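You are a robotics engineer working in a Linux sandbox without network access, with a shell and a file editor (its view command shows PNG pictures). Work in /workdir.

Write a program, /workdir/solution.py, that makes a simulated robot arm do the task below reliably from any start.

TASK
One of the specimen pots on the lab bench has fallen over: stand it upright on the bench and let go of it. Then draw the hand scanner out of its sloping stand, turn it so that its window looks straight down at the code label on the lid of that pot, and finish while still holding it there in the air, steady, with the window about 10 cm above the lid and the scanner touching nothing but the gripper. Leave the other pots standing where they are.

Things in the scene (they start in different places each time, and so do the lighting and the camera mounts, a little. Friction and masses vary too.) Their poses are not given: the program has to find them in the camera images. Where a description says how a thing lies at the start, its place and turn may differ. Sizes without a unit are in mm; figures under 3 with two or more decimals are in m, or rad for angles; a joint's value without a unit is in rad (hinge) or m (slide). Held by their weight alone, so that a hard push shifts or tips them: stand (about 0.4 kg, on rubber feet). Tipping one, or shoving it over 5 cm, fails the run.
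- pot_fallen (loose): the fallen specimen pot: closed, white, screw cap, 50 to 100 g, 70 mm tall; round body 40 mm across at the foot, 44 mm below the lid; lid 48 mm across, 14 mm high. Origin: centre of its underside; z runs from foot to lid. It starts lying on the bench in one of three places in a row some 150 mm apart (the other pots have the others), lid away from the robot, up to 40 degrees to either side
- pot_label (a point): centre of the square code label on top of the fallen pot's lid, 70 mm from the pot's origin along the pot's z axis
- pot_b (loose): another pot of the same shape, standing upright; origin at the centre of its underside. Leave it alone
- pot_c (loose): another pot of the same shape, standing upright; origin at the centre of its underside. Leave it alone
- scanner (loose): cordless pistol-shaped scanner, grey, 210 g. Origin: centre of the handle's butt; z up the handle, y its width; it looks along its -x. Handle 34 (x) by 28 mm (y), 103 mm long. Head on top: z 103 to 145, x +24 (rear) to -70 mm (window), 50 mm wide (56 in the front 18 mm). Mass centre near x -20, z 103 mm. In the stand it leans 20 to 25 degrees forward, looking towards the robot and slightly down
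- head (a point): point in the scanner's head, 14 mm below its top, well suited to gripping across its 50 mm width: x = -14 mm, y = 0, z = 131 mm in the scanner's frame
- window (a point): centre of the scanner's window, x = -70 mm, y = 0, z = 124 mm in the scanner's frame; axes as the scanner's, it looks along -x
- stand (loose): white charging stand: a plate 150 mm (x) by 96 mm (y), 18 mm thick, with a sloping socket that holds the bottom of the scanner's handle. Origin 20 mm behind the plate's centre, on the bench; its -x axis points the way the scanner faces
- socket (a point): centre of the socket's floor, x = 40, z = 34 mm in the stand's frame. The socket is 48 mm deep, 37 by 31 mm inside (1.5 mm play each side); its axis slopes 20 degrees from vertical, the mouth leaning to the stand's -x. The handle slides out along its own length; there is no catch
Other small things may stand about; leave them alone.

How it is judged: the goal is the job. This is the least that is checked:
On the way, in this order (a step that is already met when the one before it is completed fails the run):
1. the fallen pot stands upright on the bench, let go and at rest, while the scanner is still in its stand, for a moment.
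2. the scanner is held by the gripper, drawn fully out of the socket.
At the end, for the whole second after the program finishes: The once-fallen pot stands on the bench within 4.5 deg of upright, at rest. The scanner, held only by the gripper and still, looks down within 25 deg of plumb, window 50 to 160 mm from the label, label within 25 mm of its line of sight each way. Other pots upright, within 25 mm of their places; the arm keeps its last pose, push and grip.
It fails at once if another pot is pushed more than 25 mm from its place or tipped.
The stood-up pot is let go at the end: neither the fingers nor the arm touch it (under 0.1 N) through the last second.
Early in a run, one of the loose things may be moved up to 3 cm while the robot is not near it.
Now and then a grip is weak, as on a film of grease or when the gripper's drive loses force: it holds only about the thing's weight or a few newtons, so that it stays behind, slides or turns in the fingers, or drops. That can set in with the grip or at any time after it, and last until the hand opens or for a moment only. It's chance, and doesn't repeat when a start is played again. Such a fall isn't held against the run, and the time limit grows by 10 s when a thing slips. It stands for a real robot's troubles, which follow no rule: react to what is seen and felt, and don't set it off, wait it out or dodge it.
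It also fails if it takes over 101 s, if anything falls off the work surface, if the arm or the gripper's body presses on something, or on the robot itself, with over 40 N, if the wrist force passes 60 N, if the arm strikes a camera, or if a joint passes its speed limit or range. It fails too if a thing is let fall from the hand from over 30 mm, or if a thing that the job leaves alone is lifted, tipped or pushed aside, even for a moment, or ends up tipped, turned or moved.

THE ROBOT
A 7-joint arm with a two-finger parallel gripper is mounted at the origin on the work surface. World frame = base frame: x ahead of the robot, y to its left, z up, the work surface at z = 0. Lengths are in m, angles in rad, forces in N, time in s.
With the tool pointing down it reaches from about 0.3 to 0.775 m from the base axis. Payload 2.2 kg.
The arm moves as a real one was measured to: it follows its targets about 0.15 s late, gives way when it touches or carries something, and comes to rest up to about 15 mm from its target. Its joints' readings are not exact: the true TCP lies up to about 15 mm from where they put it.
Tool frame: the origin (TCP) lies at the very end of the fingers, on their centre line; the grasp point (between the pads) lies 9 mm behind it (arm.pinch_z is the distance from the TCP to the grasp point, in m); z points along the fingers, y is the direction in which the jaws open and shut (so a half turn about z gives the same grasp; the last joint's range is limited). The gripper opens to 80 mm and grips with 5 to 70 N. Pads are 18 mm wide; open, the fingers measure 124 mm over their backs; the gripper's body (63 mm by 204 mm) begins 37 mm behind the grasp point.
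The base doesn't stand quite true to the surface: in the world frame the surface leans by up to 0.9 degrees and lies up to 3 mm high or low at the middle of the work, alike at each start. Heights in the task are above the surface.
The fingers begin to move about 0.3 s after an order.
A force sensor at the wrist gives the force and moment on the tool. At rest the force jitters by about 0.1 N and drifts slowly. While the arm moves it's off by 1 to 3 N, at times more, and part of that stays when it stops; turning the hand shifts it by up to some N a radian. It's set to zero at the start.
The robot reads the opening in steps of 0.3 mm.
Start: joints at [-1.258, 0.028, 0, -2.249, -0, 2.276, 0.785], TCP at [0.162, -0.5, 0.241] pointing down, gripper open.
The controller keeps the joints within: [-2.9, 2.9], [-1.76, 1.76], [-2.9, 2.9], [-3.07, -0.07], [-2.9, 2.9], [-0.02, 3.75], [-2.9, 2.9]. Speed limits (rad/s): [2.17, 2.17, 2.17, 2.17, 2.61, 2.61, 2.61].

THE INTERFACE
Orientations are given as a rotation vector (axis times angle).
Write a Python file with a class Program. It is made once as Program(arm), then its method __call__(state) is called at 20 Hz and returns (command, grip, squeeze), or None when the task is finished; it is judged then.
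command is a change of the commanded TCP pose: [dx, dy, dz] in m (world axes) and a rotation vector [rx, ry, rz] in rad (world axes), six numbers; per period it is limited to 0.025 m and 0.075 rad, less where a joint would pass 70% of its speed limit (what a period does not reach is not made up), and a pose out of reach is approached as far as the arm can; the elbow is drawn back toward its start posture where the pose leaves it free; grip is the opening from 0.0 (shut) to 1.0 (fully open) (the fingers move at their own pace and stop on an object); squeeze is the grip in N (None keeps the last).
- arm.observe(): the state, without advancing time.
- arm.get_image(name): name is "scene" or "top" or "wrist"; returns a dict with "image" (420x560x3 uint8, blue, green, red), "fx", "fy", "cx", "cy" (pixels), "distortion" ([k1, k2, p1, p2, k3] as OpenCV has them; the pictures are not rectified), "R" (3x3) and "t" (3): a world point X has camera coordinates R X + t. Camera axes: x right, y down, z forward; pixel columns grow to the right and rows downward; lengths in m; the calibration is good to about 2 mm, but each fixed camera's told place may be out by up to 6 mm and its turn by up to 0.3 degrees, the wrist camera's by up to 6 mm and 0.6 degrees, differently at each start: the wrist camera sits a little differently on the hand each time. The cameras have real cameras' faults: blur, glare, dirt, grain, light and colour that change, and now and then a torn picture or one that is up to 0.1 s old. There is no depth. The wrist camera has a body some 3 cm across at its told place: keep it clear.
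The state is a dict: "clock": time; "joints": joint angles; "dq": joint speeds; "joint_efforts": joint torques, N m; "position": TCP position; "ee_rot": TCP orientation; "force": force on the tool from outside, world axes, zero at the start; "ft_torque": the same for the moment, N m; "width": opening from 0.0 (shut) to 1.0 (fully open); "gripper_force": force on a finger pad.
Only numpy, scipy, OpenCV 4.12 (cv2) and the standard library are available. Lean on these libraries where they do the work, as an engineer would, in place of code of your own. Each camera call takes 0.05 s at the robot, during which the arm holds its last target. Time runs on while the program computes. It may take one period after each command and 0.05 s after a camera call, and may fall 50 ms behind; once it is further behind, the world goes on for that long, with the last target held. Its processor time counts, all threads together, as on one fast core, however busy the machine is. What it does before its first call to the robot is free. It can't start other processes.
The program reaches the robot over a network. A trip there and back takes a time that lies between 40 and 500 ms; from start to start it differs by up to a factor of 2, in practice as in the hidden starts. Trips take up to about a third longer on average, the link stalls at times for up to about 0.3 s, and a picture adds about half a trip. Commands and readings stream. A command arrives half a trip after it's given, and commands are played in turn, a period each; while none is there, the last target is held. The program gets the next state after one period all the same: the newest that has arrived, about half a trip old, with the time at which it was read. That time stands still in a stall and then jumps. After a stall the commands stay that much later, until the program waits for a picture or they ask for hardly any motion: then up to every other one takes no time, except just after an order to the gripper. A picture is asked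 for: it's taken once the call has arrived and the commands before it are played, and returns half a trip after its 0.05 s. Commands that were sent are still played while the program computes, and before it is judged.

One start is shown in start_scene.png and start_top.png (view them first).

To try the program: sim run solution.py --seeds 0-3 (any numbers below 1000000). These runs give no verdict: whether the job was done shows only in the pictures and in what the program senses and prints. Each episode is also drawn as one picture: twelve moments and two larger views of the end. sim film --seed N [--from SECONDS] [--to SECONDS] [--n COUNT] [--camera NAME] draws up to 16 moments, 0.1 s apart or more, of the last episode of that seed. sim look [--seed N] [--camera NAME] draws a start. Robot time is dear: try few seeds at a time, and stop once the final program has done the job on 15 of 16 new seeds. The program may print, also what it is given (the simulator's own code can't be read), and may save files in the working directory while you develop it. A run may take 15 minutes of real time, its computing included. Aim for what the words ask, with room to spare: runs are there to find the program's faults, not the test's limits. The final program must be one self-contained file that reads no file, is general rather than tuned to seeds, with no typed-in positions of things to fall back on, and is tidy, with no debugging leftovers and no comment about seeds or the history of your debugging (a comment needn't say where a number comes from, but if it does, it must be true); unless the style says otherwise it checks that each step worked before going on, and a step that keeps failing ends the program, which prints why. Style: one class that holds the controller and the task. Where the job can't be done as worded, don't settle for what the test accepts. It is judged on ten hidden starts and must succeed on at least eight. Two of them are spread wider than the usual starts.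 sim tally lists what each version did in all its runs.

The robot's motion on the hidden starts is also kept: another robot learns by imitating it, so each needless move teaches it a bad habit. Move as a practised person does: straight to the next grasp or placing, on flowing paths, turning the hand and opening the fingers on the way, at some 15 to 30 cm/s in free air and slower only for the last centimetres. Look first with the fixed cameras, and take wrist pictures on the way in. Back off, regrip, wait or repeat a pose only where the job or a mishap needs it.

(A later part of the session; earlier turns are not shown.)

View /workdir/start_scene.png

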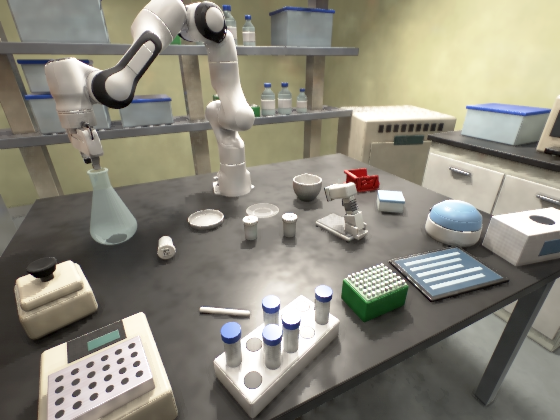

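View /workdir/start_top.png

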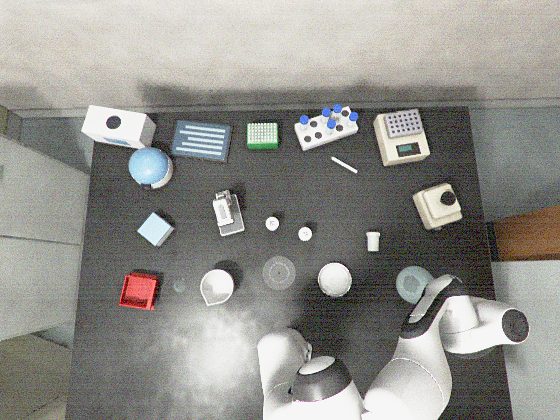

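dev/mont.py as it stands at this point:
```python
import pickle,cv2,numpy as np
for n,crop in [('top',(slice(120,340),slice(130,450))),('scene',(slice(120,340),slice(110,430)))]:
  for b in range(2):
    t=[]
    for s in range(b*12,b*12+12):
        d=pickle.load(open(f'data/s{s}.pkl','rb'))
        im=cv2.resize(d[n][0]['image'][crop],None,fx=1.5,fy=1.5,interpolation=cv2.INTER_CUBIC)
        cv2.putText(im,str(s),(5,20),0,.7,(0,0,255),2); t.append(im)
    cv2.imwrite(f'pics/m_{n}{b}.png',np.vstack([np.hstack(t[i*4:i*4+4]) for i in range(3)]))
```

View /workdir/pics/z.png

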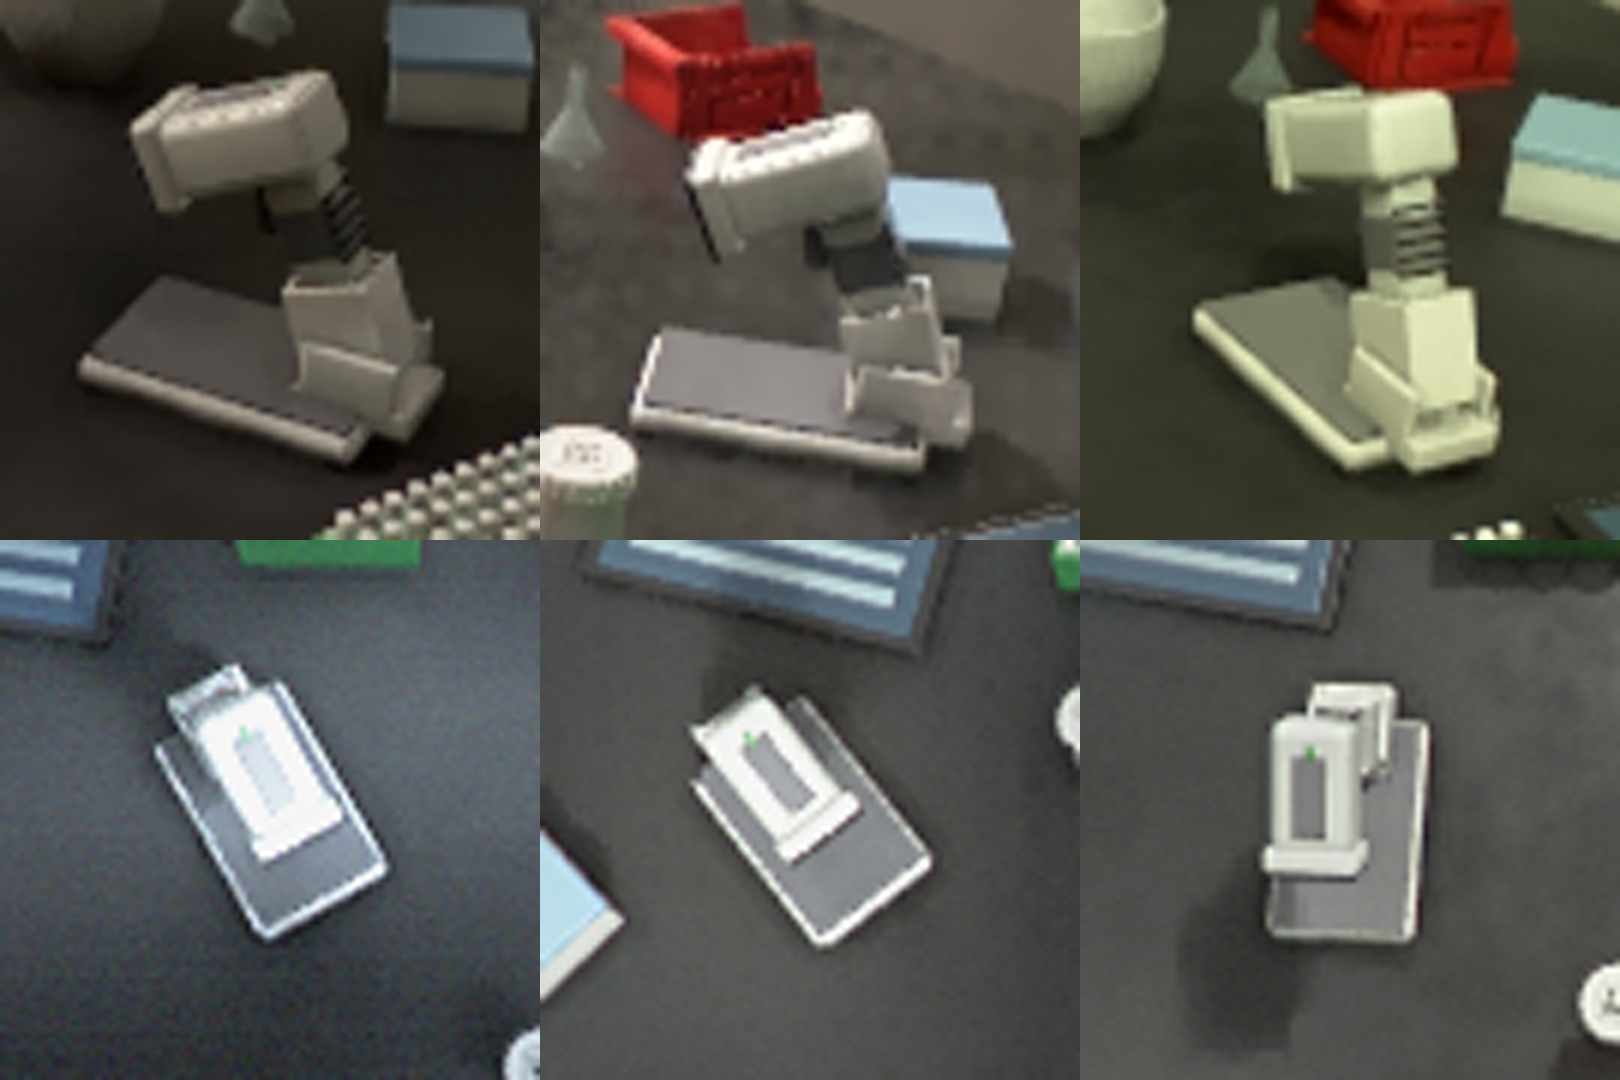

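```bash
cd /workdir; rm pics/look_*; for s in $(seq 0 11); do sim look --seed $s --camera wrist; done | awk '{print $2}' > data/wl.txt; python3 -c "
import cv2,numpy as np
fs=open('data/wl.txt').read().split()
ims=[cv2.imread(f) for f in fs]
for i,m in enumerate(ims): cv2.imwrite(f'data/w{i}.png',m)
t=[cv2.resize(np.hstack([i[290:,60:210],i[290:,350:500]]),None,fx=2.1,fy=2.1,interpolation=cv2.INTER_CUBIC) for i in ims]
cv2.imwrite('pics/z.png',np.vstack([np.hstack(t[i*3:i*3+3]) for i in range(4)]))
"
```

View /workdir/pics/z.png

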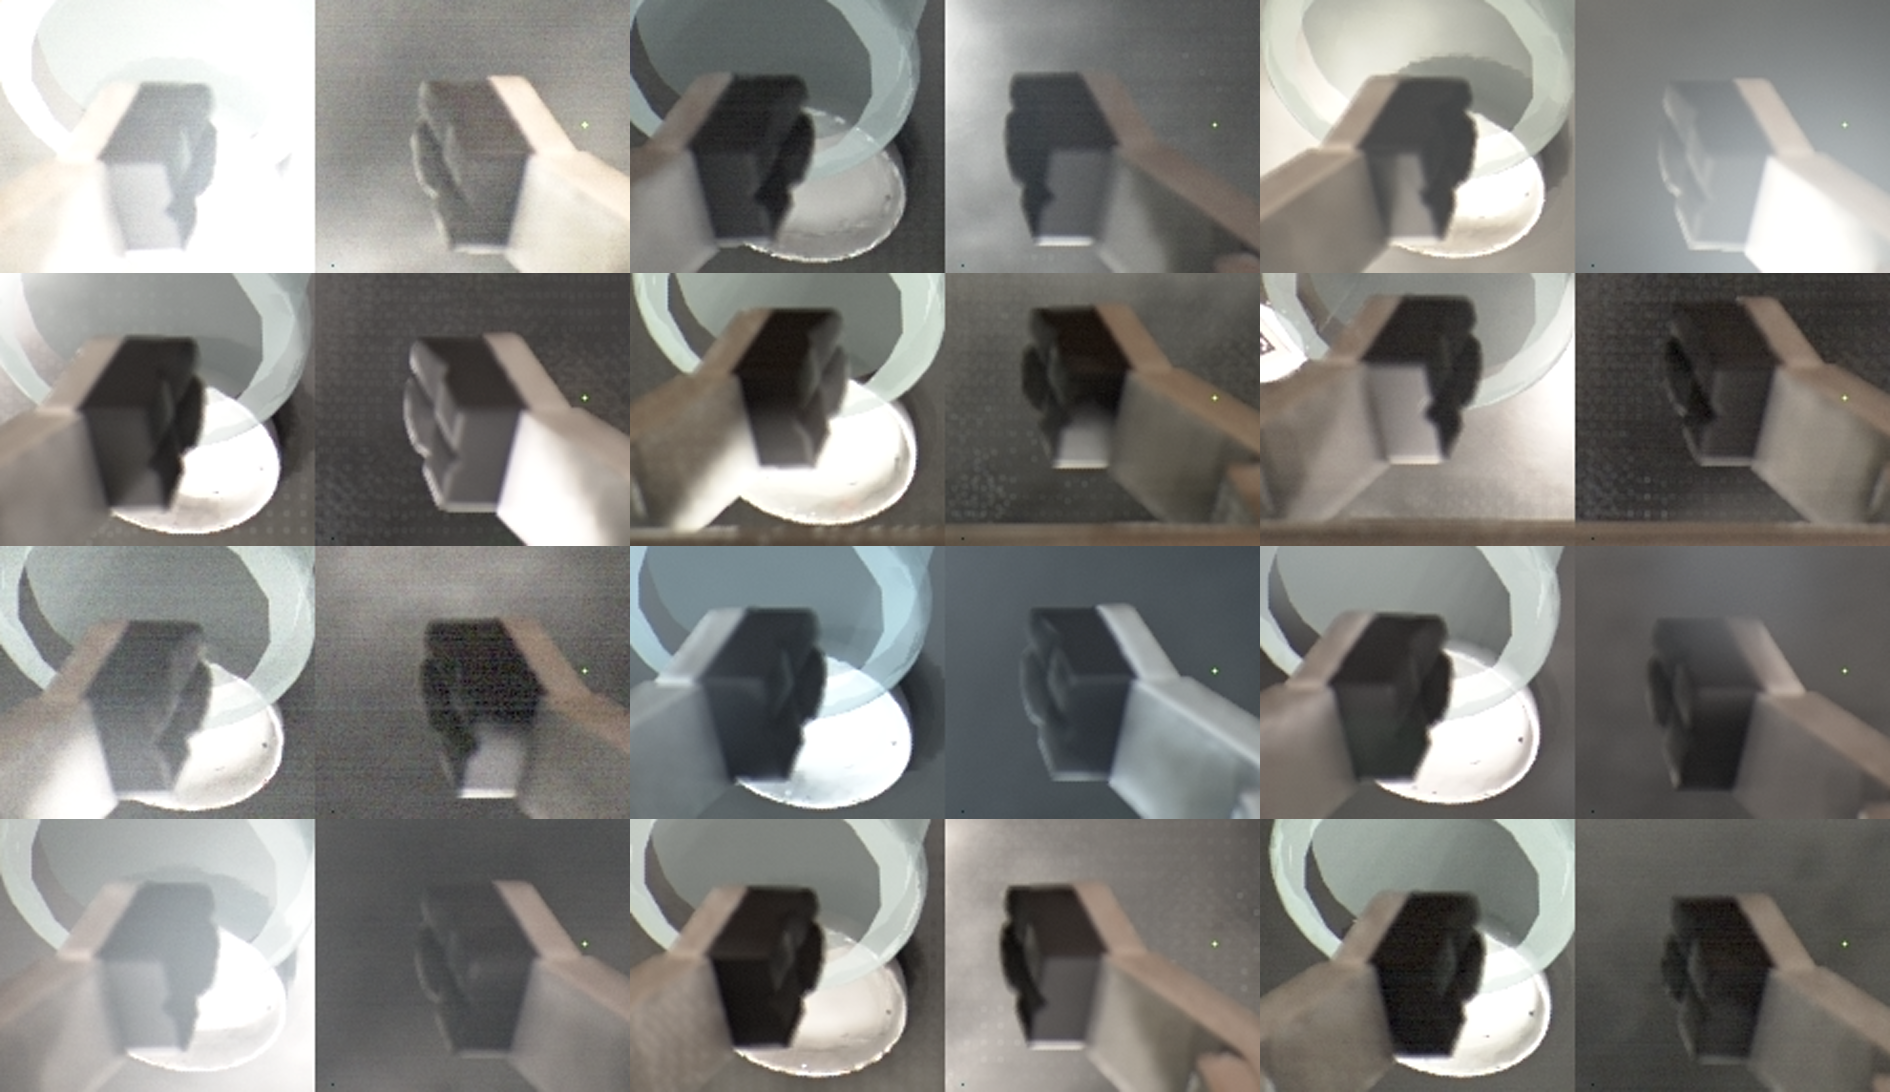

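```bash
cd /workdir; cat > dev/a.py <<'E'
import pickle,cv2,numpy as np
from scipy.spatial.transform import Rotation as Rot
np.set_printoptions(precision=4,suppress=True)
d=pickle.load(open('data/s0.pkl','rb')); st=d['st']; w=d['wrist'][0]
Rt=Rot.from_rotvec(st['ee_rot']).as_matrix(); p=st['position']
Rc=w['R']@Rt; tc=w['R']@p+w['t']; print(Rc,tc,-Rc.T@tc)
K=np.array([[w['fx'],0,w['cx']],[0,w['fy'],w['cy']],[0,0,1]])
def pr(P): return cv2.projectPoints(np.array(P,float),cv2.Rodrigues(Rc)[0],tc,K,w['distortion'])[0][:,0]
for x in(.009,-.009):
  for z in (0,-.018):
    for y in (.04,.0505,.055): print(x,y,z,pr([[x,y,z],[x,-y,z]]).ravel())
def fk(q):
    a=[0,0,0,.0825,-.0825,0,.088];dd=[.333,0,.316,0,.384,0,0];al=np.array([0,-1,1,1,-1,1,1])*np.pi/2
    T=np.eye(4)
    for i in range(7):
        c,s,ca,sa=np.cos(q[i]),np.sin(q[i]),np.cos(al[i]),np.sin(al[i])
        T=T@np.array([[c,-s,0,a[i]],[s*ca,c*ca,-sa,-sa*dd[i]],[s*sa,c*sa,ca,ca*dd[i]],[0,0,0,1]])
    return T
T=fk(st['joints']); print(T[:3,:3].T@(p-T[:3,3]), Rot.from_matrix(T[:3,:3].T@Rt).as_rotvec())
im=cv2.resize(cv2.imread('data/w3.png')[280:],None,fx=3.4,fy=3.4,interpolation=cv2.INTER_CUBIC)
im2=cv2.resize(cv2.imread('data/w7.png')[280:],None,fx=3.4,fy=3.4,interpolation=cv2.INTER_CUBIC)
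cv2.imwrite('pics/z.png',np.vstack([im,im2]))
E
python3 dev/a.py
```

View /workdir/pics/z.png

```text
[[ 0.0013  1.     -0.0005]
 [-0.9299  0.001  -0.3677]
 [-0.3677  0.001   0.9299]] [-0.0026  0.0404  0.115 ] [ 0.0799  0.0025 -0.0921]
0.009 0.04 0 [394.8882 310.1273 152.2188 309.7109]
0.009 0.0505 0 [426.4948 309.9445 120.7782 309.4478]
0.009 0.055 0 [440.0053 309.8669 107.3371 309.3405]
0.009 0.04 -0.018 [414.5112 350.3859 130.0788 349.8569]
0.009 0.0505 -0.018 [451.6298 350.1748  93.1263 349.57  ]
0.009 0.055 -0.018 [467.5294 350.1028  77.2874 349.4741]
-0.009 0.04 0 [388.2354 352.2554 159.6512 351.828 ]
-0.009 0.0505 0 [418.0888 352.0754 129.9299 351.5659]
-0.009 0.055 0 [430.8615 351.9997 117.2139 351.4601]
-0.009 0.04 -0.018 [405.5303 396.6284 140.1284 396.1287]
-0.009 0.0505 -0.018 [440.2939 396.5019 105.4895 395.925 ]
-0.009 0.055 -0.018 [455.1973 396.4668  90.6351 395.864 ]
[-0.     -0.      0.2192] [ 0.     -0.     -0.7854]
```

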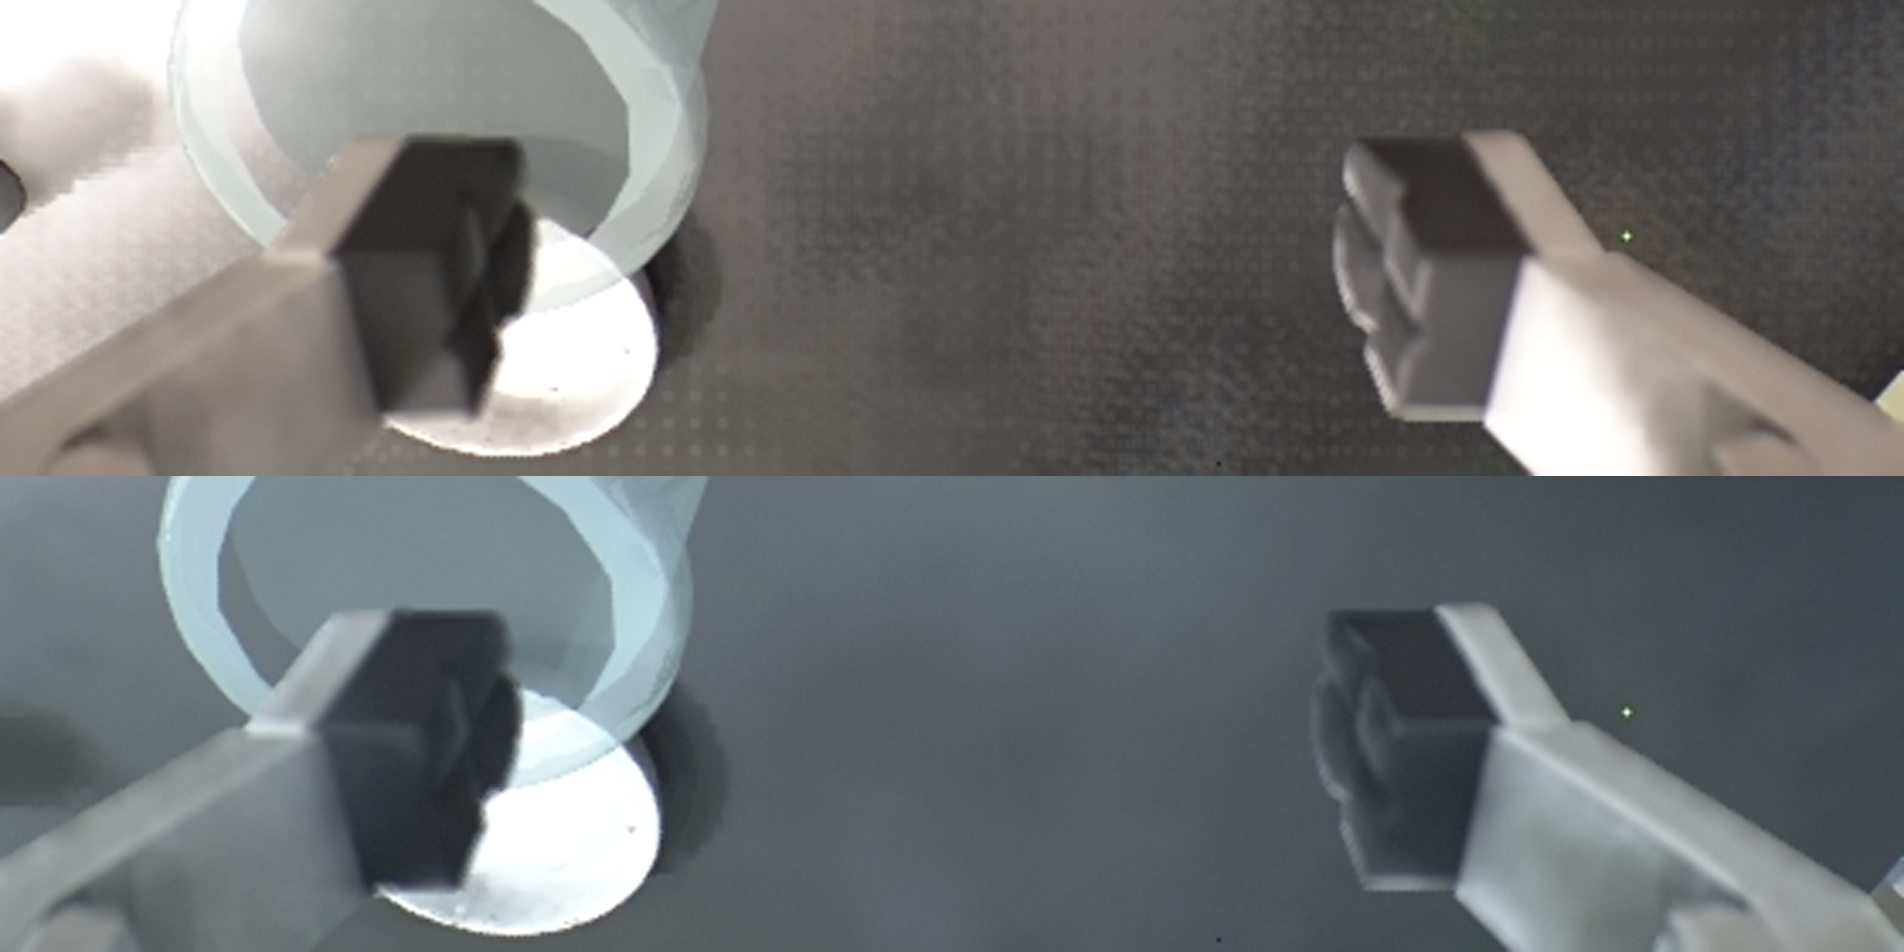

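```bash
cd /workdir; cat > dev/vis.py <<'E'
import itertools

import cv2
import numpy as np
from scipy.spatial import ConvexHull
from scipy.spatial.transform import Rotation

cv2.setNumThreads(1)
EX, EY, EZ = np.eye(3)


# ---------------------------------------------------------------- poses (4x4 matrices)

def rot(vector):
    return Rotation.from_rotvec(vector).as_matrix()


def rotvec(matrix):
    return Rotation.from_matrix(matrix).as_rotvec()


def pose(position=(0, 0, 0), rotation=np.eye(3)):
    T = np.eye(4)
    T[:3, :3], T[:3, 3] = rotation, position
    return T


def apply(T, points):
    return np.asarray(points) @ T[:3, :3].T + T[:3, 3]


def shifted(T, offset):
    return pose(offset) @ T


# ---------------------------------------------------------------- shapes of the things

def part(vertices, contrast=1):
    """A convex solid that looks lighter (1) or darker (-1) than what is behind it, or either (0)."""
    vertices = np.asarray(vertices, float)
    planes = np.unique(ConvexHull(vertices).equations.round(6), axis=0)
    return dict(vertices=vertices, planes=planes, contrast=contrast)


def box(xs, ys, zs, bevel=0.0):
    """Corners in m of a box given in mm, with its edges bevelled."""
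    corners = np.array(list(itertools.product(xs, ys, zs)), float)
    if bevel:
        inward = bevel * np.sign(corners.mean(0) - corners)
        corners = np.vstack([corners + inward * (1 - axis) for axis in np.eye(3)])
    return corners / 1000


def cone(*rings):
    """Corners in m of a solid of revolution through rings (radius, z) given in mm."""
    turn = np.linspace(0, 2 * np.pi, 24, endpoint=False)
    return np.vstack([np.c_[r * np.cos(turn), r * np.sin(turn), np.full(24, z)] for r, z in rings]) / 1000


def moved(parts, T):
    return [part(apply(T, p["vertices"]), p["contrast"]) for p in parts]


POT = [part(cone((20, 0), (22, 56))), part(cone((24, 56), (24, 70)))]
POT_LYING = pose((-0.035, 0, 0.020), rot(EY * np.radians(86)))
SCANNER = [part(box((-52, 24), (-25, 25), (103, 145), 3)),
           part(box((-70, -52), (-28, 28), (100, 148), 2)),
           part(box((-17, 17), (-14, 14), (0, 103)), 0),
           part(box((-46, 6), (-11, 11), (145, 145.5)), -1)]
SEAT = pose((0.040, 0, 0.034), rot(EY * np.radians(-22.5)))
STAND = [part(box((-95, 55), (-48, 48), (2, 18), 2)),
         part(apply(pose((0.040, 0, 0.034), rot(EY * np.radians(-20))), box((-23, 23), (-20, 20), (-10, 48))), 0)]
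DOCKED = STAND + moved(SCANNER, SEAT)


# ---------------------------------------------------------------- vision

def make_view(picture, blur=0.8):
    """Undistort a picture and keep its projection and its brightness gradient."""
    K = np.array([[picture["fx"], 0, picture["cx"]], [0, picture["fy"], picture["cy"]], [0, 0, 1]])
    image = cv2.undistort(picture["image"], K, np.asarray(picture["distortion"]))
    grey = image.astype(np.float32) @ np.float32([1 / 3] * 3)
    return dict(K=K, T=pose(picture["t"], picture["R"]), image=image, grey=grey, edges=edge_field(grey, blur))


def edge_field(grey, blur):
    """Brightness gradient, squashed so that any edge well above the grain has a length near 1."""
    smooth = cv2.GaussianBlur(grey, (0, 0), blur)
    gx, gy = cv2.Sobel(smooth, cv2.CV_32F, 1, 0, scale=1 / 8), cv2.Sobel(smooth, cv2.CV_32F, 0, 1, scale=1 / 8)
    size = cv2.magnitude(gx, gy)
    size += 1.5 * np.median(size[::4, ::4]) + 3 / blur
    return cv2.merge([gx / size, gy / size])


def project(view, points):
    p = apply(view["T"], points) @ view["K"].T
    return p[..., :2] / np.maximum(p[..., 2:], 1e-3)


def eye(view):
    return np.linalg.inv(view["T"])[:3, 3]


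def sample(image, pixels):
    return cv2.remap(image, pixels.astype(np.float32), None, cv2.INTER_LINEAR)


def hidden(parts, points, origin):
    """Which points have one of the parts between them and the origin."""
    covered = np.zeros(len(points), bool)
    for p in parts:
        normals, offsets = p["planes"][:, :3], p["planes"][:, 3]
        depth, slope = points @ normals.T + offsets + 2e-4, (origin - points) @ normals.T
        crossing = -depth / np.where(np.abs(slope) < 1e-9, 1e-9, slope)
        enter = np.where(slope <= -1e-9, crossing, 0).max(1, initial=0)
        covered |= enter < np.where(slope > -1e-9, crossing, 1).min(1, initial=1)
    return covered


def outline(parts, T, view, count):
    """About count visible points on the parts' outlines, with the image direction to their light side."""
    segments = []
    for p in parts:
        if p["contrast"]:
            pixels = project(view, apply(T, p["vertices"]))
            ring = cv2.convexHull(pixels.astype(np.float32), returnPoints=False)[::p["contrast"], 0]
            after = np.roll(ring, -1)
            segments.append(np.c_[p["vertices"][ring], p["vertices"][after], pixels[after] - pixels[ring]])
    segments = np.vstack(segments)
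    length = np.linalg.norm(segments[:, 6:], axis=1) + 1e-9
    end = np.cumsum(length)
    along = (np.arange(count) + 0.5) * end[-1] / count
    i = np.searchsorted(end, along)
    back = ((end[i] - along) / length[i])[:, None]
    points = segments[i, :3] * back + segments[i, 3:6] * (1 - back)
    normals = np.c_[-segments[i, 7], segments[i, 6]] / length[i, None]
    seen = ~hidden(parts, points, apply(np.linalg.inv(T), eye(view)))
    return points[seen], normals[seen]


def search(parts, rest, yaws, views, centre, reach, step, count=48):
    """Match of the outlines with the pictures over a level grid of places and over yaws.

    Returns the best score and yaw of each cell, and the cells' coordinates."""
    pad = int(max(np.abs(apply(rest, p["vertices"])).max() for p in parts) * 1.5 / step) + 1
    nx, ny = (2 * (np.asarray(reach) / step).astype(int) + 1)
    corner = np.asarray(centre[:2]) - step * np.array([nx // 2, ny // 2])
    total = np.zeros((len(yaws), nx, ny), np.float32)
    for view in views:
        layers = {}
        for k, yaw in enumerate(yaws):
            T = pose(centre, rot(EZ * yaw)) @ rest
            points, normals = outline(parts, T, view, count)
            cells = np.rint((apply(T, points) - centre) / step).astype(int)
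            score = np.zeros((nx, ny), np.float32)
            for (i, j, level), (u, v) in zip(cells, normals.tolist()):
                if level not in layers:
                    plane = np.array([[0, step, corner[0] - pad * step], [step, 0, corner[1] - pad * step],
                                      [0, 0, centre[2] + level * step], [0, 0, 1]])
                    layers[level] = cv2.split(cv2.warpPerspective(
                        view["coarse"], view["K"] @ view["T"][:3] @ plane, (ny + 2 * pad, nx + 2 * pad),
                        flags=cv2.INTER_LINEAR | cv2.WARP_INVERSE_MAP))
                window = np.s_[pad + i:pad + i + nx, pad + j:pad + j + ny]
                score += u * layers[level][0][window] + v * layers[level][1][window]
            total[k] += cv2.dilate(score, np.ones((view["slack"],) * 2)) / len(cells)
    return total.max(0) / len(views), np.asarray(yaws)[total.argmax(0)], corner


def peaks(parts, rest, yaws, views, centre, reach, step, number):
    score, yaw, corner = search(parts, rest, yaws, views, centre, reach, step)
    found = []
    for _ in range(number):
        i, j = np.unravel_index(score.argmax(), score.shape)
        found.append((score[i, j], pose((*(corner + step * np.array([i, j])), centre[2]), rot(EZ * yaw[i, j])) @ rest))
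        cv2.circle(score, (int(j), int(i)), int(0.035 / step), -1, -1)
    return found


def fit(parts, T, views, spread, reaches, count=90):
    """Pull a pose onto the edges in the pictures. Returns the pose and how well it matches in each view.

    spread: how far the pose may be out, along and about the world's axes (6 standard deviations);
    reaches: how far to look for an edge in each round, in pixels. Each view may shift a little too."""
    middle = np.vstack([p["vertices"] for p in parts]).mean(0)
    start, pivot = T, apply(T, middle)
    prior = np.r_[spread, np.repeat([v["shift"] for v in views], 2)] ** -2.0
    x = np.zeros(len(prior))
    for reach in reaches:
        A, b, match = np.diag(prior), -prior * x, []
        for k, view in enumerate(views):
            points, normals = outline(parts, T, view, count)
            points = apply(T, points)
            pixels = project(view, points)
            offsets = np.linspace(-reach, reach, 25)
            line = (pixels + x[6 + 2 * k:8 + 2 * k])[:, None] + offsets[:, None] * normals[:, None]
            response = (sample(view["edges"], line) * normals[:, None]).sum(2).clip(0, 0.999)
            strength = response / (1 - response) * np.exp(-(offsets / reach) ** 2)
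            best = strength.argmax(1)
            near = strength ** 2 * (np.abs(offsets - offsets[best, None]) <= 1.5) + 1e-9
            error = near @ offsets / near.sum(1)
            weight = response[np.arange(len(best)), best] ** 2 / (1 + (2.5 * error / reach) ** 2)
            slope = np.stack([((project(view, points + 1e-5 * e) - pixels) * normals).sum(1) for e in np.eye(3)], 1) / 1e-5
            J = np.zeros((len(points), len(x)))
            J[:, :3], J[:, 3:6] = slope, np.cross(points - apply(T, middle), slope)
            J[:, 6 + 2 * k:8 + 2 * k] = normals
            A += J.T @ (J * weight[:, None])
            b += J.T @ (weight * error)
            match.append(response[:, 8:17].max(1).mean())
        x += np.linalg.solve(A, b)
        T = pose(pivot + x[:3], rot(x[3:6])) @ shifted(start, -pivot)
    return T, np.array(match)
E
cat > dev/t1.py <<'E'
import sys,pickle,time; sys.path.insert(0,'dev')
from vis import *
np.set_printoptions(precision=3,suppress=True,linewidth=150)
def draw(im,v,parts,T,col,sc,off=(0,0)):
    p,n=outline(parts,T,v,120)
    for q in project(v,apply(T,p)): cv2.circle(im,tuple(np.rint((q-off+.5)*sc-.5).astype(int)),1,col,-1)
tiles=[]
for s in range(24):
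    d=pickle.load(open(f'data/s{s}.pkl','rb')); t0=time.process_time()
    V=[make_view(d[n][0]) for n in('top','scene')]
    for v,sl in zip(V,(1,3)): v.update(coarse=edge_field(v['grey'],1.2),slack=sl,shift=1.5)
    c=np.array([.55,0,0]);re=(.25,.5); sp=[.01,.01,.002,1e-3,1e-3,.2]
    res={}
    for nm,parts,rest,yaws,n in [('up',POT,np.eye(4),[0],4),('ly',POT,POT_LYING,np.radians(np.arange(-60,61,15)),3),('dock',DOCKED,np.eye(4),np.radians(np.arange(-60,61,8)),2)]:
        res[nm]=[(sc,)+fit(parts,T,V,sp,(3,2,1.5),60)+(parts,) for sc,T in peaks(parts,rest,yaws,V,c,re,.005,n)]
    print(s,round(time.process_time()-t0,2))
    for nm in res: print('  ',nm,' | '.join(f"{r[0]:.2f} {r[2]} {r[1][:2,3]}" for r in res[nm]))
    ims=[]
    for v,off in zip(V,[(140,140),(110,150)]):
        im=cv2.resize(v['image'][off[1]:off[1]+150,off[0]:off[0]+300],None,fx=3,fy=3)
        for r in res['up'][:2]: draw(im,v,r[3],r[1],(0,255,0),3,off)
        for r in res['ly'][:1]+res['dock'][:1]: draw(im,v,r[3],r[1],(0,0,255),3,off)
        ims.append(im)
    tiles.append(np.hstack(ims))
cv2.imwrite('pics/z.png',np.vstack([tiles[i] for i in (9,11,19)]))
E
OMP_NUM_THREADS=1 python3 dev/t1.py
```

View /workdir/pics/z.png

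```text
0 0.19
   up 0.75 [0.884 0.717] [ 0.54  -0.266] | 0.74 [0.882 0.733] [ 0.385 -0.321] | 0.54 [0.635 0.459] [0.519 0.105] | 0.50 [0.547 0.481] [ 0.709 -0.427]
   ly 0.54 [0.694 0.646] [0.498 0.123] | 0.43 [0.255 0.513] [0.472 0.147] | 0.42 [0.513 0.239] [ 0.374 -0.365]
   dock 0.35 [0.485 0.448] [0.461 0.263] | 0.25 [0.41  0.163] [ 0.792 -0.106]
1 0.18
   up 0.57 [0.892 0.372] [ 0.497 -0.065] | 0.55 [0.873 0.407] [0.593 0.034] | 0.49 [0.574 0.406] [ 0.394 -0.215] | 0.43 [0.527 0.266] [ 0.716 -0.417]
   ly 0.56 [0.74  0.526] [ 0.387 -0.236] | 0.47 [0.491 0.491] [0.461 0.328] | 0.39 [0.326 0.438] [ 0.282 -0.018]
   dock 0.40 [0.631 0.491] [0.559 0.332] | 0.24 [0.364 0.283] [ 0.76  -0.068]
2 0.24
   up 0.79 [0.897 0.746] [ 0.438 -0.083] | 0.74 [0.856 0.761] [ 0.505 -0.399] | 0.53 [0.658 0.374] [ 0.569 -0.224] | 0.50 [0.587 0.424] [ 0.724 -0.424]
   ly 0.73 [0.762 0.759] [ 0.533 -0.203] | 0.46 [0.418 0.605] [0.558 0.238] | 0.44 [0.603 0.476] [ 0.724 -0.444]
   dock 0.61 [0.72 0.62] [0.563 0.183] | 0.32 [0.483 0.406] [0.531 0.183]
3 0.25
   up 0.81 [0.874 0.771] [ 0.592 -0.067] | 0.78 [0.905 0.77 ] [ 0.439 -0.176] | 0.53 [0.611 0.391] [ 0.719 -0.428] | 0.48 [0.551 0.519] [0.589 0.343]
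   ly 0.72 [0.724 0.771] [ 0.526 -0.426] | 0.47 [0.574 0.447] [0.473 0.293] | 0.44 [0.37  0.618] [0.563 0.381]
   dock 0.50 [0.662 0.634] [0.569 0.315] | 0.29 [0.238 0.432] [0.576 0.351]
4 0.25
   up 0.76 [0.879 0.683] [0.658 0.1  ] | 0.52 [0.874 0.395] [ 0.449 -0.325] | 0.50 [0.611 0.474] [ 0.707 -0.429] | 0.46 [0.739 0.268] [ 0.515 -0.24 ]
   ly 0.50 [0.789 0.434] [ 0.508 -0.226] | 0.44 [0.621 0.297] [ 0.712 -0.445] | 0.42 [0.445 0.278] [0.565 0.315]
   dock 0.53 [0.778 0.572] [0.599 0.301] | 0.30 [0.407 0.387] [0.596 0.237]
5 0.19
   up 0.77 [0.878 0.716] [ 0.525 -0.202] | 0.74 [0.882 0.721] [ 0.327 -0.278] | 0.48 [0.725 0.362] [0.45  0.094] | 0.46 [0.534 0.424] [ 0.712 -0.426]
   ly 0.66 [0.739 0.64 ] [0.434 0.096] | 0.43 [0.576 0.377] [ 0.496 -0.194] | 0.42 [0.507 0.34 ] [ 0.776 -0.298]
   dock 0.43 [0.657 0.417] [0.649 0.258] | 0.30 [0.388 0.329] [0.603 0.255]
6 0.19
   up 0.59 [0.851 0.425] [ 0.589 -0.131] | 0.48 [0.844 0.357] [ 0.386 -0.267] | 0.46 [0.61  0.335] [0.518 0.042] | 0.46 [0.563 0.405] [ 0.715 -0.428]
   ly 0.68 [0.731 0.676] [0.473 0.049] | 0.41 [0.314 0.544] [0.438 0.057] | 0.40 [0.327 0.496] [0.294 0.064]
   dock 0.51 [0.669 0.65 ] [0.627 0.29 ] | 0.29 [0.303 0.419] [0.633 0.324]
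7 0.2
   up 0.81 [0.911 0.767] [ 0.477 -0.112] | 0.79 [0.876 0.804] [ 0.456 -0.298] | 0.56 [0.586 0.476] [0.619 0.042] | 0.50 [0.637 0.364] [ 0.714 -0.428]
   ly 0.74 [0.729 0.793] [0.584 0.069] | 0.47 [0.394 0.572] [0.597 0.288] | 0.42 [0.431 0.49 ] [ 0.435 -0.09 ]
   dock 0.58 [0.697 0.575] [0.585 0.228] | 0.25 [0.298 0.284] [ 0.471 -0.426]
8 0.23
   up 0.81 [0.91  0.756] [ 0.456 -0.022] | 0.74 [0.863 0.639] [ 0.486 -0.326] | 0.50 [0.506 0.57 ] [0.482 0.424] | 0.47 [0.616 0.32 ] [ 0.713 -0.433]
   ly 0.71 [0.737 0.737] [ 0.461 -0.136] | 0.44 [0.407 0.586] [0.413 0.468] | 0.41 [0.342 0.435] [0.485 0.35 ]
   dock 0.58 [0.769 0.706] [0.541 0.296] | 0.30 [0.338 0.635] [0.566 0.281]
9 0.21
   up 0.75 [0.844 0.715] [ 0.461 -0.14 ] | 0.70 [0.78  0.743] [ 0.432 -0.374] | 0.47 [0.471 0.46 ] [ 0.711 -0.422] | 0.42 [0.597 0.26 ] [0.615 0.078]
   ly 0.49 [0.731 0.515] [0.582 0.069] | 0.42 [0.331 0.29 ] [ 0.424 -0.418] | 0.39 [0.431 0.475] [0.576 0.339]
   dock 0.33 [0.557 0.372] [0.664 0.315] | 0.26 [0.469 0.202] [ 0.612 -0.492]
10 0.18
   up 0.76 [0.885 0.703] [ 0.536 -0.253] | 0.67 [0.905 0.51 ] [ 0.509 -0.135] | 0.52 [0.597 0.449] [ 0.712 -0.427] | 0.46 [0.639 0.33 ] [ 0.541 -0.005]
   ly 0.60 [0.74  0.562] [0.504 0.015] | 0.39 [0.524 0.42 ] [0.492 0.327] | 0.39 [0.537 0.345] [ 0.589 -0.473]
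   dock 0.39 [0.623 0.479] [0.573 0.386] | 0.27 [0.19  0.485] [0.505 0.423]
11 0.18
   up 0.75 [0.81  0.749] [ 0.506 -0.035] | 0.56 [0.82  0.458] [ 0.415 -0.254] | 0.50 [0.545 0.292] [ 0.701 -0.431] | 0.47 [0.456 0.538] [0.384 0.413]
   ly 0.70 [0.735 0.745] [ 0.56  -0.111] | 0.44 [0.339 0.647] [0.33  0.463] | 0.40 [0.436 0.433] [0.474 0.202]
   dock 0.51 [0.661 0.565] [0.469 0.152] | 0.28 [0.262 0.425] [0.425 0.135]
12 0.18
   up 0.77 [0.832 0.793] [ 0.589 -0.233] | 0.77 [0.871 0.763] [ 0.446 -0.26 ] | 0.53 [0.593 0.531] [ 0.716 -0.425] | 0.48 [0.603 0.453] [0.559 0.394]
   ly 0.74 [0.801 0.752] [0.624 0.111] | 0.46 [0.561 0.507] [ 0.749 -0.072] | 0.46 [0.44 0.5 ] [0.515 0.433]
   dock 0.61 [0.744 0.632] [0.525 0.379] | 0.33 [0.381 0.483] [0.545 0.347]
13 0.21
   up 0.81 [0.89  0.772] [ 0.454 -0.121] | 0.77 [0.853 0.754] [ 0.489 -0.284] | 0.50 [0.627 0.397] [0.514 0.045] | 0.50 [0.582 0.448] [ 0.719 -0.424]
   ly 0.68 [0.727 0.703] [0.467 0.048] | 0.45 [0.31  0.491] [0.554 0.397] | 0.44 [0.509 0.462] [0.463 0.319]
   dock 0.48 [0.6   0.649] [0.554 0.324] | 0.29 [0.362 0.415] [0.523 0.32 ]
14 0.2
   up 0.84 [0.902 0.811] [0.41 0.08] | 0.82 [0.883 0.795] [ 0.572 -0.04 ] | 0.50 [0.553 0.47 ] [0.626 0.165] | 0.46 [0.568 0.419] [ 0.713 -0.424]
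   ly 0.71 [0.738 0.769] [ 0.427 -0.282] | 0.47 [0.428 0.517] [0.382 0.109] | 0.46 [0.487 0.532] [0.605 0.194]
   dock 0.59 [0.704 0.646] [0.584 0.167] | 0.29 [0.179 0.525] [0.399 0.126]
15 0.18
   up 0.85 [0.916 0.815] [0.445 0.009] | 0.77 [0.882 0.747] [ 0.367 -0.291] | 0.51 [0.536 0.456] [0.62  0.154] | 0.49 [0.468 0.567] [0.466 0.438]
   ly 0.71 [0.736 0.781] [ 0.485 -0.253] | 0.48 [0.506 0.472] [ 0.33  -0.286] | 0.45 [0.47  0.537] [0.417 0.025]
   dock 0.60 [0.753 0.685] [0.579 0.158] | 0.33 [0.435 0.386] [0.549 0.165]
16 0.19
   up 0.71 [0.844 0.649] [ 0.56  -0.153] | 0.70 [0.813 0.632] [ 0.547 -0.305] | 0.48 [0.526 0.556] [0.599 0.395] | 0.44 [0.612 0.258] [ 0.49  -0.094]
   ly 0.62 [0.712 0.528] [ 0.451 -0.092] | 0.43 [0.392 0.504] [0.548 0.43 ] | 0.42 [0.42  0.534] [0.647 0.487]
   dock 0.53 [0.741 0.529] [0.587 0.364] | 0.27 [0.317 0.356] [0.616 0.365]
17 0.18
   up 0.75 [0.913 0.653] [ 0.42 -0.08] | 0.72 [0.886 0.692] [ 0.395 -0.293] | 0.46 [0.57  0.366] [ 0.712 -0.422] | 0.45 [0.532 0.531] [0.425 0.386]
   ly 0.69 [0.772 0.678] [ 0.417 -0.199] | 0.44 [0.368 0.561] [0.373 0.448] | 0.44 [0.513 0.506] [ 0.365 -0.288]
   dock 0.44 [0.644 0.52 ] [0.616 0.333] | 0.27 [0.212 0.311] [0.786 0.125]
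18 0.21
   up 0.72 [0.904 0.556] [0.43 0.05] | 0.57 [0.827 0.4  ] [ 0.44  -0.418] | 0.47 [0.612 0.396] [ 0.717 -0.424] | 0.44 [0.419 0.488] [0.49  0.491]
   ly 0.60 [0.754 0.511] [ 0.545 -0.091] | 0.40 [0.407 0.458] [ 0.281 -0.027] | 0.39 [0.561 0.326] [ 0.722 -0.44 ]
   dock 0.46 [0.596 0.557] [0.615 0.293] | 0.24 [0.317 0.188] [0.575 0.29 ]
19 0.24
   up 0.82 [0.909 0.797] [ 0.494 -0.128] | 0.79 [0.883 0.772] [0.608 0.039] | 0.50 [0.616 0.454] [0.575 0.35 ] | 0.49 [0.618 0.436] [ 0.715 -0.421]
   ly 0.49 [0.505 0.679] [ 0.361 -0.412] | 0.47 [0.503 0.42 ] [0.552 0.398] | 0.46 [0.641 0.418] [ 0.718 -0.438]
   dock 0.63 [0.746 0.665] [0.539 0.339] | 0.33 [0.347 0.672] [0.515 0.364]
20 0.21
   up 0.79 [0.898 0.734] [ 0.426 -0.063] | 0.67 [0.795 0.657] [ 0.406 -0.358] | 0.47 [0.62 0.36] [ 0.711 -0.434] | 0.45 [0.465 0.495] [0.435 0.432]
   ly 0.70 [0.717 0.707] [ 0.389 -0.177] | 0.43 [0.576 0.42 ] [ 0.721 -0.449] | 0.42 [0.387 0.553] [0.642 0.47 ]
   dock 0.61 [0.681 0.665] [0.619 0.125] | 0.29 [0.352 0.294] [0.301 0.003]
21 0.19
   up 0.75 [0.894 0.695] [ 0.434 -0.192] | 0.74 [0.863 0.687] [ 0.577 -0.25 ] | 0.60 [0.628 0.576] [0.653 0.011] | 0.50 [0.641 0.395] [ 0.718 -0.425]
   ly 0.65 [0.773 0.711] [0.614 0.038] | 0.42 [0.476 0.505] [ 0.394 -0.184] | 0.40 [0.419 0.309] [0.48  0.438]
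   dock 0.48 [0.72  0.515] [0.474 0.365] | 0.26 [0.339 0.431] [0.443 0.355]
22 0.19
   up 0.81 [0.87  0.788] [ 0.571 -0.06 ] | 0.79 [0.87  0.773] [ 0.568 -0.191] | 0.57 [0.633 0.447] [ 0.714 -0.427] | 0.50 [0.491 0.584] [0.485 0.461]
   ly 0.75 [0.766 0.783] [0.598 0.036] | 0.47 [0.365 0.519] [0.531 0.35 ] | 0.41 [0.485 0.414] [ 0.587 -0.465]
   dock 0.54 [0.713 0.64 ] [0.531 0.289] | 0.26 [0.274 0.432] [0.505 0.314]
23 0.2
   up 0.85 [0.915 0.834] [0.459 0.025] | 0.77 [0.766 0.799] [ 0.594 -0.35 ] | 0.55 [0.646 0.411] [ 0.55  -0.091] | 0.54 [0.603 0.424] [ 0.714 -0.429]
   ly 0.75 [0.738 0.82 ] [ 0.509 -0.081] | 0.47 [0.511 0.609] [0.428 0.044] | 0.47 [0.481 0.486] [0.461 0.449]
   dock 0.60 [0.722 0.658] [0.6   0.203] | 0.32 [0.405 0.379] [0.567 0.209]
```

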